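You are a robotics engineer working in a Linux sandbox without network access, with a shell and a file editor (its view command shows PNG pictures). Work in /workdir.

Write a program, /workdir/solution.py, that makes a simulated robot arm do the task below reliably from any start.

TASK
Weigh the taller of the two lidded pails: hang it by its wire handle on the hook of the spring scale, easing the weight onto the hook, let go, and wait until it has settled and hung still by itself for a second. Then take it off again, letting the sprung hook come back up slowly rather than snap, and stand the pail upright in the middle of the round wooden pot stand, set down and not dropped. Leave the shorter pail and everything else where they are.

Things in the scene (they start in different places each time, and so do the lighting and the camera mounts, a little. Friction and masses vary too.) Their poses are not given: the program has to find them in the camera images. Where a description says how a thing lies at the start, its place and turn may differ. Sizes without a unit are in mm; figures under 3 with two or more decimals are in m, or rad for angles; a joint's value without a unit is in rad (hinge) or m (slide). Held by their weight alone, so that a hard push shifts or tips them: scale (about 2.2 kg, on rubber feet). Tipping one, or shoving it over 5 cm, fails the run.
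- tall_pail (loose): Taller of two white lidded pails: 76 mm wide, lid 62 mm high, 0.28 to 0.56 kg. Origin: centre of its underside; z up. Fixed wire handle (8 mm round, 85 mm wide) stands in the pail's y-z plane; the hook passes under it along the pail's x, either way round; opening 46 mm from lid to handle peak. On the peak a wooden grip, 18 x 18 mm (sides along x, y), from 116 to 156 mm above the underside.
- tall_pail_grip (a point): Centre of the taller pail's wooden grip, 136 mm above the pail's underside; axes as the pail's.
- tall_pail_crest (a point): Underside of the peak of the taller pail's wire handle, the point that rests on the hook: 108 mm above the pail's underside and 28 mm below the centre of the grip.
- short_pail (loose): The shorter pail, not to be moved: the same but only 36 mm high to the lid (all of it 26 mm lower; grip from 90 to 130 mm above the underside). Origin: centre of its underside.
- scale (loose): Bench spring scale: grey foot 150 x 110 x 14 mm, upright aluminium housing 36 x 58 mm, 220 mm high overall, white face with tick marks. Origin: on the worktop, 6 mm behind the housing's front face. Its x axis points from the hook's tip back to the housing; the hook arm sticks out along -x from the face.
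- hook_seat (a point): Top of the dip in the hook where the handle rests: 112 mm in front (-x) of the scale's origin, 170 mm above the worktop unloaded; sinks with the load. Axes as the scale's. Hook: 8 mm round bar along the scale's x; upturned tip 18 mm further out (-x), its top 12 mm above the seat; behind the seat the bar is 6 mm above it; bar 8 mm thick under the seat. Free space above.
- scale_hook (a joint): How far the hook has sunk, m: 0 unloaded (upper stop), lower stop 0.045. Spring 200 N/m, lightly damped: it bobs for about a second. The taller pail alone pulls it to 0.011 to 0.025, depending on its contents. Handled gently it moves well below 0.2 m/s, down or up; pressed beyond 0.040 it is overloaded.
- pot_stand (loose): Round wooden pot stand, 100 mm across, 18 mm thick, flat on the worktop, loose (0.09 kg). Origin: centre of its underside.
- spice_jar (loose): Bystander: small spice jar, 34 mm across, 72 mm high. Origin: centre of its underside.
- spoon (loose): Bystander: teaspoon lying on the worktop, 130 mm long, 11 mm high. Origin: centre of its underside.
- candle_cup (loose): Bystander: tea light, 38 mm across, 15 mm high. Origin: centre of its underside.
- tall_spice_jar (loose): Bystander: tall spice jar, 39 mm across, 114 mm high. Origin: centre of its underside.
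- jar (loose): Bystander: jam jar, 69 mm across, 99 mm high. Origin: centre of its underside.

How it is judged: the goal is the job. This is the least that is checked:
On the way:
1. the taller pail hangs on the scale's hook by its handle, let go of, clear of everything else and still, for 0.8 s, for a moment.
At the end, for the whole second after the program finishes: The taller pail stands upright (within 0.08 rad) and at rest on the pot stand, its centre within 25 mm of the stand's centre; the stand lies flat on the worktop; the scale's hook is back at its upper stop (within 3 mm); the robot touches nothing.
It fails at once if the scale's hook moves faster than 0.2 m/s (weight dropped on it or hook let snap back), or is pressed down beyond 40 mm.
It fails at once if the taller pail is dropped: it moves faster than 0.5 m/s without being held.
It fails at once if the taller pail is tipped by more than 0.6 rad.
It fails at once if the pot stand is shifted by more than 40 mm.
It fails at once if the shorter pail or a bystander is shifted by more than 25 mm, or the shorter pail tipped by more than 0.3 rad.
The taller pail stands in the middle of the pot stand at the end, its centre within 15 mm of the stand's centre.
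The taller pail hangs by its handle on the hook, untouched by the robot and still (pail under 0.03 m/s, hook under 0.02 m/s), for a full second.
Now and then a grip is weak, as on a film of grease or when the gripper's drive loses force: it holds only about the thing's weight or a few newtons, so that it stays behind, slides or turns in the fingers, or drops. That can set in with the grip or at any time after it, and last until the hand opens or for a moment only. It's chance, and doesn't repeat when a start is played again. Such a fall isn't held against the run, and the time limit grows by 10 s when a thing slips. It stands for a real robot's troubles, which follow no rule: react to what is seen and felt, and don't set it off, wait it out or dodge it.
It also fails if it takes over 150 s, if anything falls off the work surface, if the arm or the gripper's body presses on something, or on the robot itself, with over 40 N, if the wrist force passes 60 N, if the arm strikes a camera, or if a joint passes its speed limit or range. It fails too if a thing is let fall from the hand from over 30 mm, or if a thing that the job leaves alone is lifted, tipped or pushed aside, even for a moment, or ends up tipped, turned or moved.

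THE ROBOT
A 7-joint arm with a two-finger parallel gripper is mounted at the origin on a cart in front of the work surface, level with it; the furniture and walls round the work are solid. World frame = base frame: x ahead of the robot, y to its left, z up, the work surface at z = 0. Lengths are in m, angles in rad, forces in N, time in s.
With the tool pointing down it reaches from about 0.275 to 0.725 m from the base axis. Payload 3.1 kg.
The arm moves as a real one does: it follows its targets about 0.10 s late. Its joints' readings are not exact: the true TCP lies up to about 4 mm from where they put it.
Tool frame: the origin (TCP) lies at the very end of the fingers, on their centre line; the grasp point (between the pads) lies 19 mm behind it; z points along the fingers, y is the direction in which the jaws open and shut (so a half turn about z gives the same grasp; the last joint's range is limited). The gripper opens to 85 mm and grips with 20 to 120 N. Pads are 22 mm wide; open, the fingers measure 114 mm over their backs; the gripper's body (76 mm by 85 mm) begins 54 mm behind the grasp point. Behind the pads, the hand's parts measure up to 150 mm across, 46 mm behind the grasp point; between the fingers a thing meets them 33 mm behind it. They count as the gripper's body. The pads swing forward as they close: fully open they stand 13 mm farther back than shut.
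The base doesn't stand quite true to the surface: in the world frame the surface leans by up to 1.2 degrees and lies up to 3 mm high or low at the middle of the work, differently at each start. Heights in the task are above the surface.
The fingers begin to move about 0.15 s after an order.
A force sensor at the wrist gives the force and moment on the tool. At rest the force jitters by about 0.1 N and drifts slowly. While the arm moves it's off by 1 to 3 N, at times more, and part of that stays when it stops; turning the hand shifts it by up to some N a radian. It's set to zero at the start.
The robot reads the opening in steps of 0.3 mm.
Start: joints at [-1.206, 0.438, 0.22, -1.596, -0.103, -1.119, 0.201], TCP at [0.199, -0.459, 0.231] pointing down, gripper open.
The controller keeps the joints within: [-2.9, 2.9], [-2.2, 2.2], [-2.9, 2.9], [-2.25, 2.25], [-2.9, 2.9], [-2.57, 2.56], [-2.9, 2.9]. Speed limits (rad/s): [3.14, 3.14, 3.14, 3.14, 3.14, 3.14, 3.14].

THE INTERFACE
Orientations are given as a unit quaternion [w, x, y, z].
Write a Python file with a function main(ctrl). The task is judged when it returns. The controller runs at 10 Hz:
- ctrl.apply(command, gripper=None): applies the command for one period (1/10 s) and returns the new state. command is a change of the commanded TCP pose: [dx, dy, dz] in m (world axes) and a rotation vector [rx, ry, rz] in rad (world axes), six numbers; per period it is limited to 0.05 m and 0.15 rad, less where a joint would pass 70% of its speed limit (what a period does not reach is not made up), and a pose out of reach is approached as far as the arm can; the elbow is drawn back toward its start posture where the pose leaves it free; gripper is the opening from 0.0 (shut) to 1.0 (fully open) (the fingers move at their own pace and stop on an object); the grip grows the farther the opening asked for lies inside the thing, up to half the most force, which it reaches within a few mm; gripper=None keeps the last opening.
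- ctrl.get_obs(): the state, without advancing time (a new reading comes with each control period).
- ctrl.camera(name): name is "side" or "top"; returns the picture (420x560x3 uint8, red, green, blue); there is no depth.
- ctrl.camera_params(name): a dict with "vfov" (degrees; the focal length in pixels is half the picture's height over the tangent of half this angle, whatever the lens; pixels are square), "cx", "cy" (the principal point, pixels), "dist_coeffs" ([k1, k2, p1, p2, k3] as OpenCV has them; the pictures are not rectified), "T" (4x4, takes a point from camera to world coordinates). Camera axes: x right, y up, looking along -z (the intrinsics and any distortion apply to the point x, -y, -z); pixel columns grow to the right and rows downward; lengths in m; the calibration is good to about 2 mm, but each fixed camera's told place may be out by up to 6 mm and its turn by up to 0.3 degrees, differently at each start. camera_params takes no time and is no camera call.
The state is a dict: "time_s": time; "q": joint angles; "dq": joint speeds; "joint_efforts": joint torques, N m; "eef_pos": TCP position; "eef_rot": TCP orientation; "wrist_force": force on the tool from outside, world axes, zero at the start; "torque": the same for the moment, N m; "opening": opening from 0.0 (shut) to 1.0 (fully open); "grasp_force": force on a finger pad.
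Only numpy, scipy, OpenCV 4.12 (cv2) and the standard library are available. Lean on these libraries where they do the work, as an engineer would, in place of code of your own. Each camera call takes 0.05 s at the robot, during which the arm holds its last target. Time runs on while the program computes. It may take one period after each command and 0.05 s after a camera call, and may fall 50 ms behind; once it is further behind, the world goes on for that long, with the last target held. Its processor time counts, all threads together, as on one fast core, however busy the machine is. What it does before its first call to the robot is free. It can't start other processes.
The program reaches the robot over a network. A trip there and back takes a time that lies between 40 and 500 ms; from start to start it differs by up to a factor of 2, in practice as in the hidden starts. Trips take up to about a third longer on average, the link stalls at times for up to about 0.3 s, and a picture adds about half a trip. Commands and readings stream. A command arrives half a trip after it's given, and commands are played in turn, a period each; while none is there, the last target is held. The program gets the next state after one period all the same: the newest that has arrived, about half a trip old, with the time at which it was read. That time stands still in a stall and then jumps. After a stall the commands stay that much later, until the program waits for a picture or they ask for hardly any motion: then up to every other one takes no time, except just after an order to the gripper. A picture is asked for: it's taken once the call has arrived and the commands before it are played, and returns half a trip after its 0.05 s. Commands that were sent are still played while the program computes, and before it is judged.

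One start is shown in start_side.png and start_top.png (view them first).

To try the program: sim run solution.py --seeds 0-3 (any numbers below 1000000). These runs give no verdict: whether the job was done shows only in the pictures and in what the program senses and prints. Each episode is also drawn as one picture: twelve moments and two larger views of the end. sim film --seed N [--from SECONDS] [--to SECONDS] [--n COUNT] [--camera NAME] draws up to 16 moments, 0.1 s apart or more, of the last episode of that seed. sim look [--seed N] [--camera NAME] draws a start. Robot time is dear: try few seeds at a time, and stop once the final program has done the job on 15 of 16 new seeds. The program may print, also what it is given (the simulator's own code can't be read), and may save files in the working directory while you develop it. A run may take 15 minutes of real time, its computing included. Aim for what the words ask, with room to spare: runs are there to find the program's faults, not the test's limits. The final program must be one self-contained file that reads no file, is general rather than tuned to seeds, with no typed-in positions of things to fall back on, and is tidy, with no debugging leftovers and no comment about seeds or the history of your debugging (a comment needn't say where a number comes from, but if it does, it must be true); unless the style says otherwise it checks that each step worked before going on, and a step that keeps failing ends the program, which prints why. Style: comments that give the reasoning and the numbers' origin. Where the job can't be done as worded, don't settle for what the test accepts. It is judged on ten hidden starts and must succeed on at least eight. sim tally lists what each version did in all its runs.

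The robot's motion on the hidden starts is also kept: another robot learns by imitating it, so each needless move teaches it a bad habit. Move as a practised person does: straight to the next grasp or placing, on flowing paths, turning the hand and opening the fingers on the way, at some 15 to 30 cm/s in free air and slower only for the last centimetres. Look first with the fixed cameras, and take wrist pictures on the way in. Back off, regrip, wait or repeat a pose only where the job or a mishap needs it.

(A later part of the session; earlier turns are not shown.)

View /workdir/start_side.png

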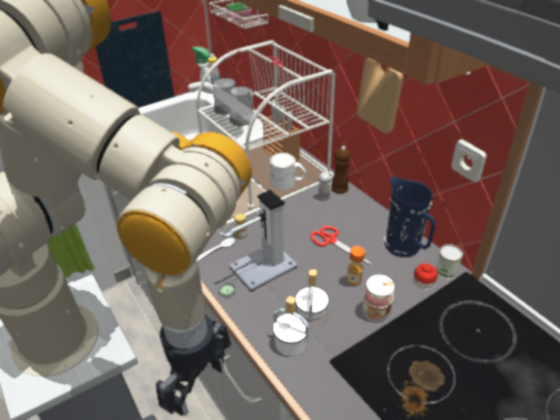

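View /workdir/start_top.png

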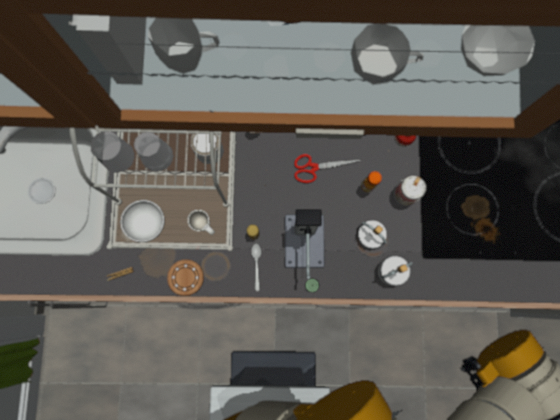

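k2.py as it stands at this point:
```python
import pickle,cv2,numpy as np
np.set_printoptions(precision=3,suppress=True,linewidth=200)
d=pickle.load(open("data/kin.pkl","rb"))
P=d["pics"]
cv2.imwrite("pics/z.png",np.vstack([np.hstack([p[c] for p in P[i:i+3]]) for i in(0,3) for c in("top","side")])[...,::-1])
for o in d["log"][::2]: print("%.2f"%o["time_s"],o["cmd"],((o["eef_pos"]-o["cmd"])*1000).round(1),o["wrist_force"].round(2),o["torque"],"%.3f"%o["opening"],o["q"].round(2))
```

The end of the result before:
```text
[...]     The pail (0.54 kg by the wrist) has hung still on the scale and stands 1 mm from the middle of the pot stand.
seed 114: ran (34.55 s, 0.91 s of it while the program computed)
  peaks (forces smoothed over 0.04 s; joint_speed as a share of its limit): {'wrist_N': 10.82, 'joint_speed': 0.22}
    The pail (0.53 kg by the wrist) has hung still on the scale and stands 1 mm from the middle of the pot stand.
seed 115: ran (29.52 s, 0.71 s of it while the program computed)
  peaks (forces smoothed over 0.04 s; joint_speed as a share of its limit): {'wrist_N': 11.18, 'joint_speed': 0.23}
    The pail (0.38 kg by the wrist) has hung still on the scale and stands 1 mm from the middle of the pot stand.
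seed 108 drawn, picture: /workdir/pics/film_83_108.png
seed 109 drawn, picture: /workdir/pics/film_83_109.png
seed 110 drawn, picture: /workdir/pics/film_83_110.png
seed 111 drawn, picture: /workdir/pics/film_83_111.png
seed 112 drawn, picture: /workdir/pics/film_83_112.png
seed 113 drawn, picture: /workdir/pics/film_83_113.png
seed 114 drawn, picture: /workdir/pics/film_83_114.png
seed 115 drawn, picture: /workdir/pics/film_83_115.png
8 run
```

```bash
cd /workdir; python3 - <<'E'
import cv2,numpy as np,glob
o=[]
for s in range(100,116):
    im=cv2.imread(glob.glob(f"pics/film_*_{s}.png")[0]);a=cv2.resize(im[85:210,90:240],(300,250),interpolation=cv2.INTER_CUBIC);b=im[675+170:675+420,780:1080]
    z=np.hstack([a,b]);cv2.putText(z,str(s),(4,20),0,.7,(0,255,0),2);o.append(z)
o+=[0*o[0]]*2
cv2.imwrite("pics/z.png",np.vstack([np.hstack(o[i:i+3]) for i in range(0,18,3)]))
E
sim film --seed 111 --from 6 --to 12 --n 12; sim tally | tail -8; grep -n -i -E "seed|DBG|open\(|pickle" solution.py
```

View /workdir/pics/z.png

View /workdir/pics/film_83_111.png

```text
picture: /workdir/pics/part_3_111.png
version 10, dev.py: 1 runs, on seeds 9; peak wrist force 71 N, highest fall 19 mm, largest shift of a thing to be left alone 0 mm
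version 11, dev.py: 1 runs, on seeds 7; peak wrist force 12 N, highest fall 1 mm, largest shift of a thing to be left alone 0 mm
version 12, dev.py: 1 runs, on seeds 9; peak wrist force 6 N, highest fall 28 mm, largest shift of a thing to be left alone 0 mm
version 13, dev.py: 1 runs, on seeds 14; peak wrist force 6 N, highest fall 33 mm, largest shift of a thing to be left alone 43 mm
version 14, dev.py: 1 runs, on seeds 13; peak wrist force 11 N, highest fall 18 mm, largest shift of a thing to be left alone 1 mm
version 15, dev.py: 1 runs, on seeds 17; peak wrist force 4 N, highest fall 20 mm, largest shift of a thing to be left alone 1 mm
version 16, dev.py: 2 runs, on seeds 46-47; peak wrist force 16 N, highest fall 3 mm, largest shift of a thing to be left alone 1 mm
version 17, solution.py as it stands: 16 runs, on seeds 100-115; peak wrist force 26 N, highest fall 0 mm, largest shift of a thing to be left alone 1 mm
```

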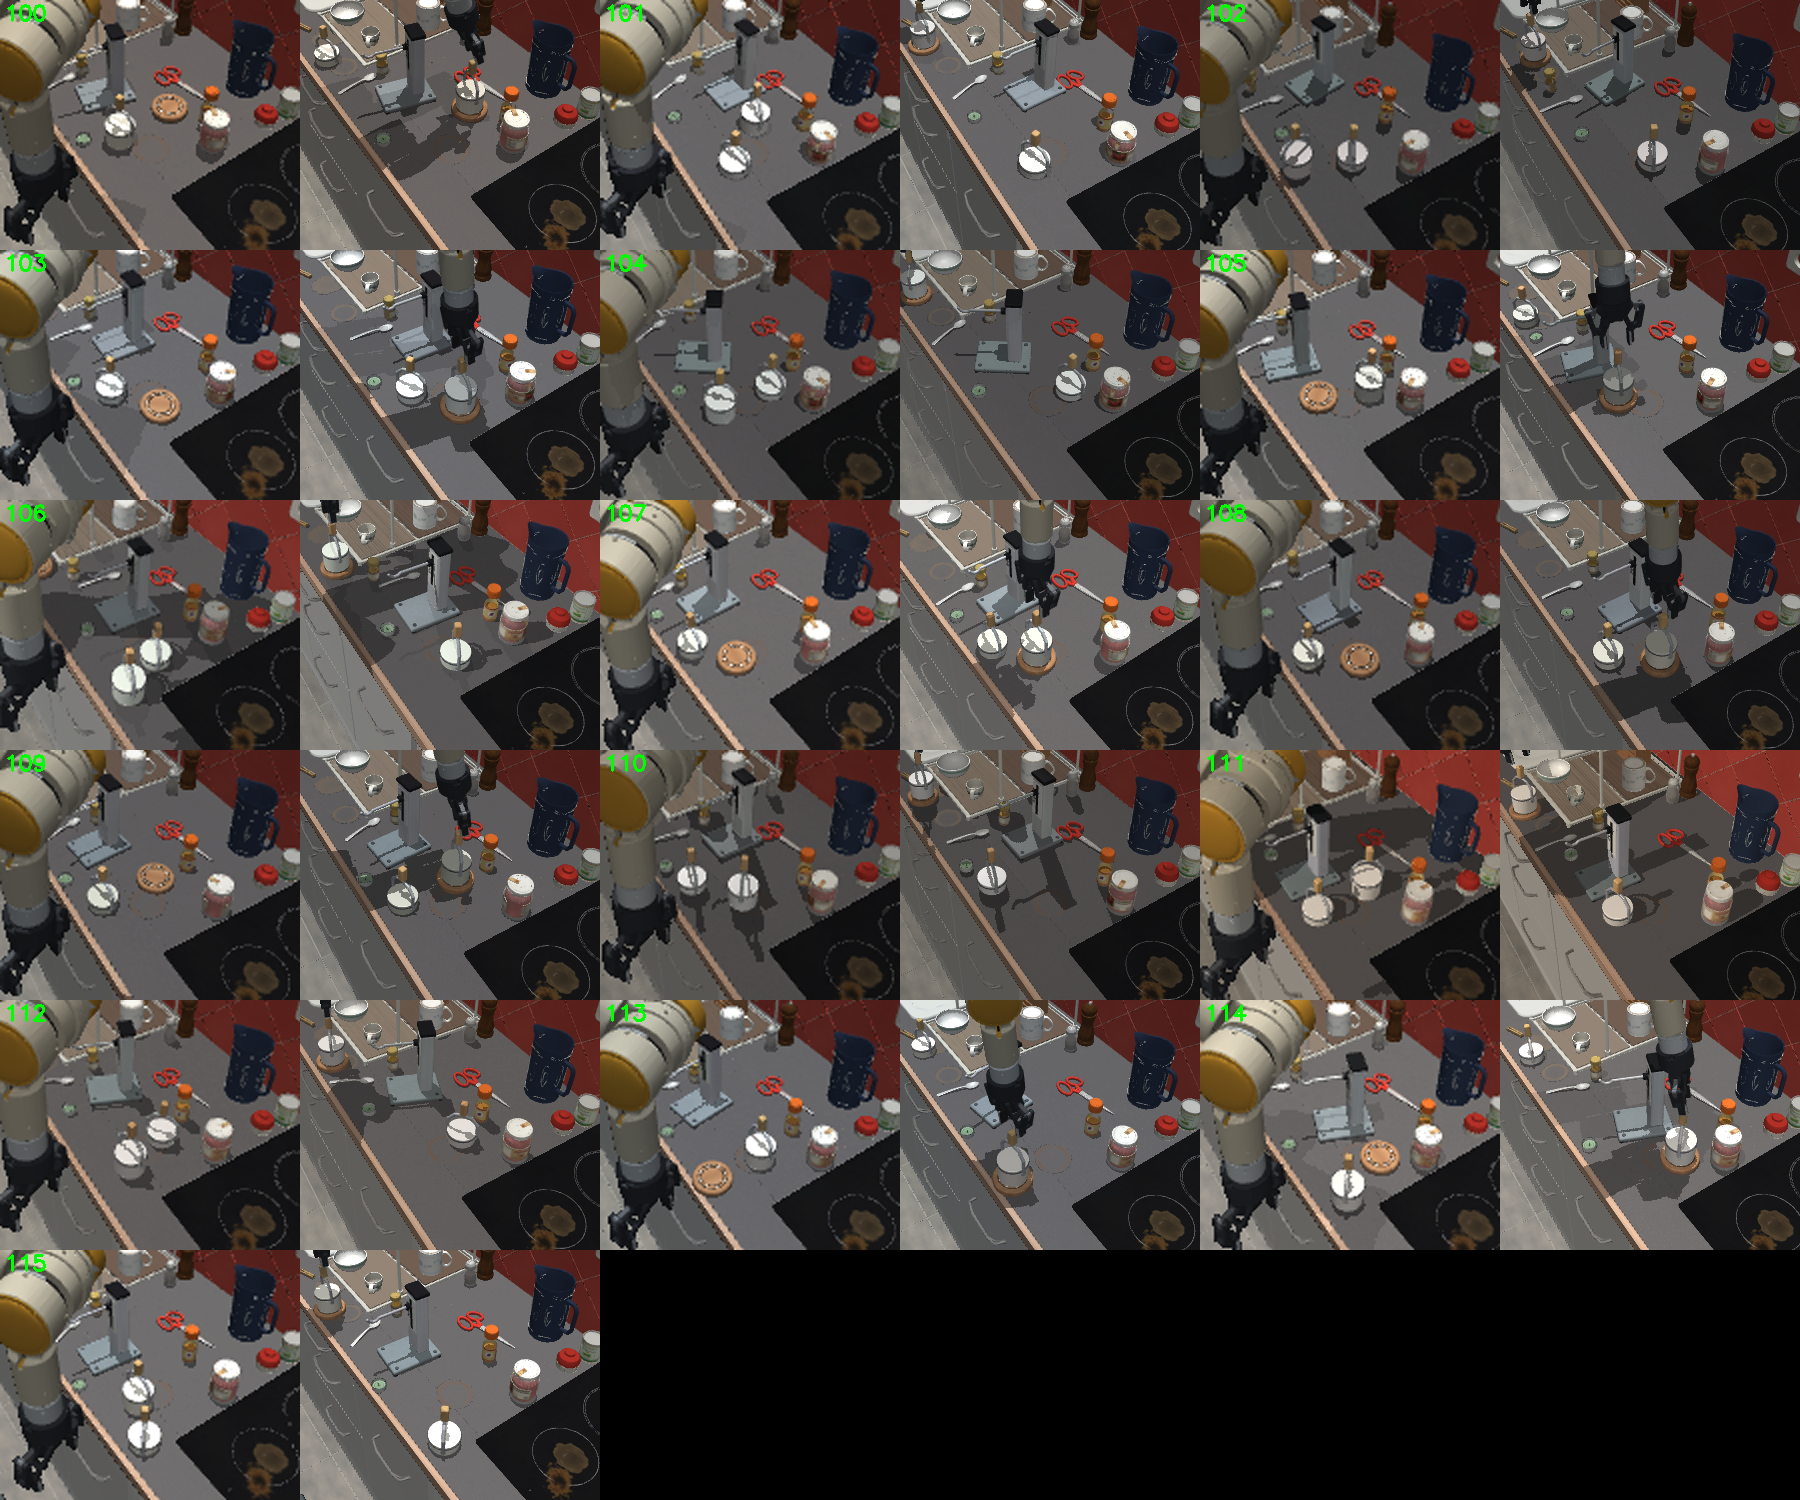

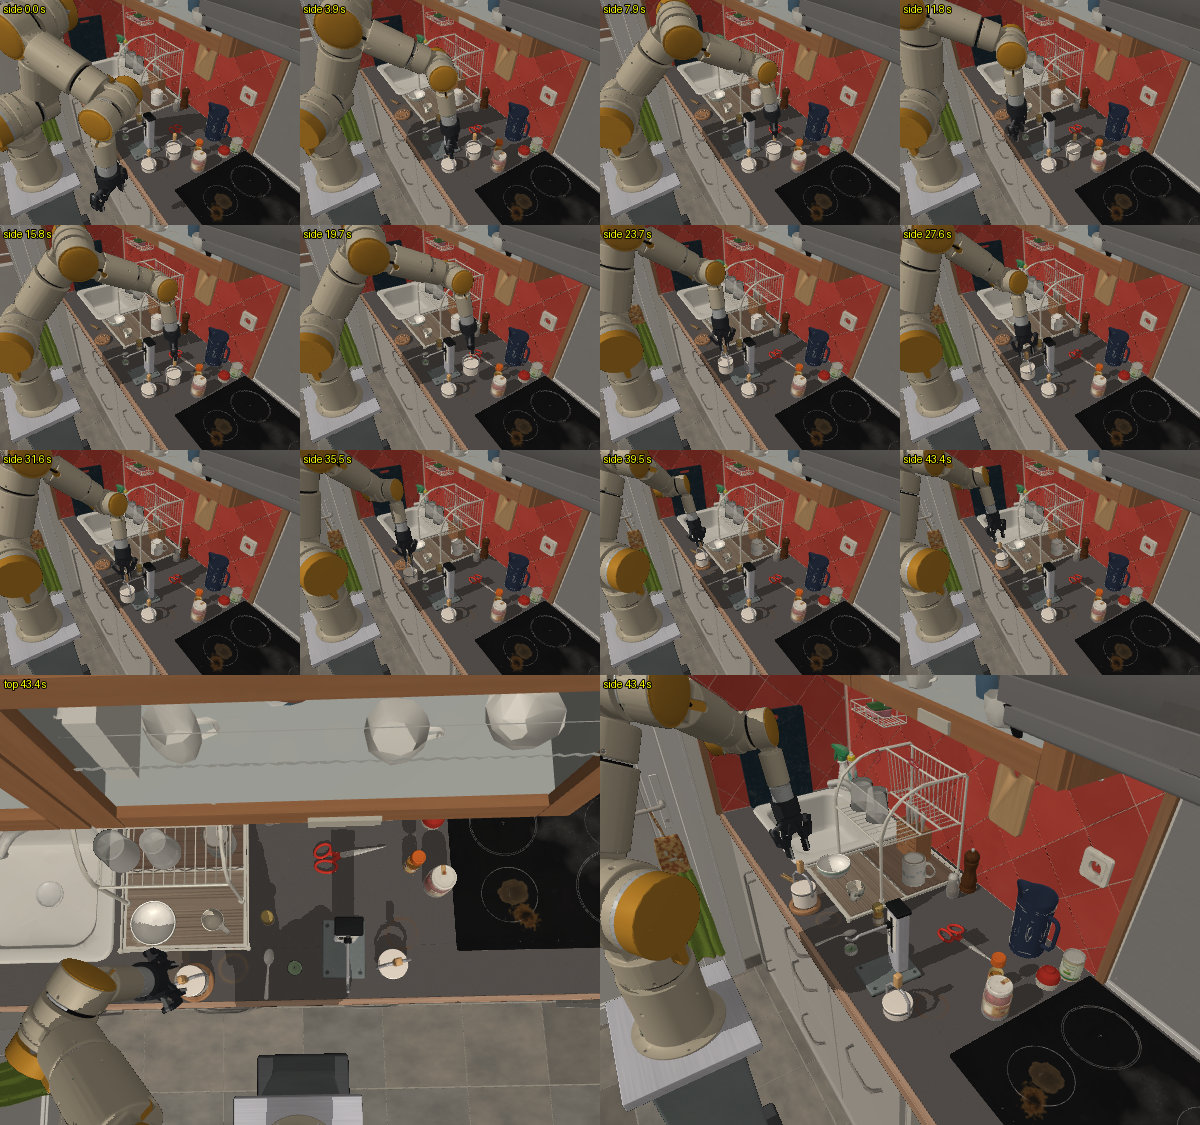

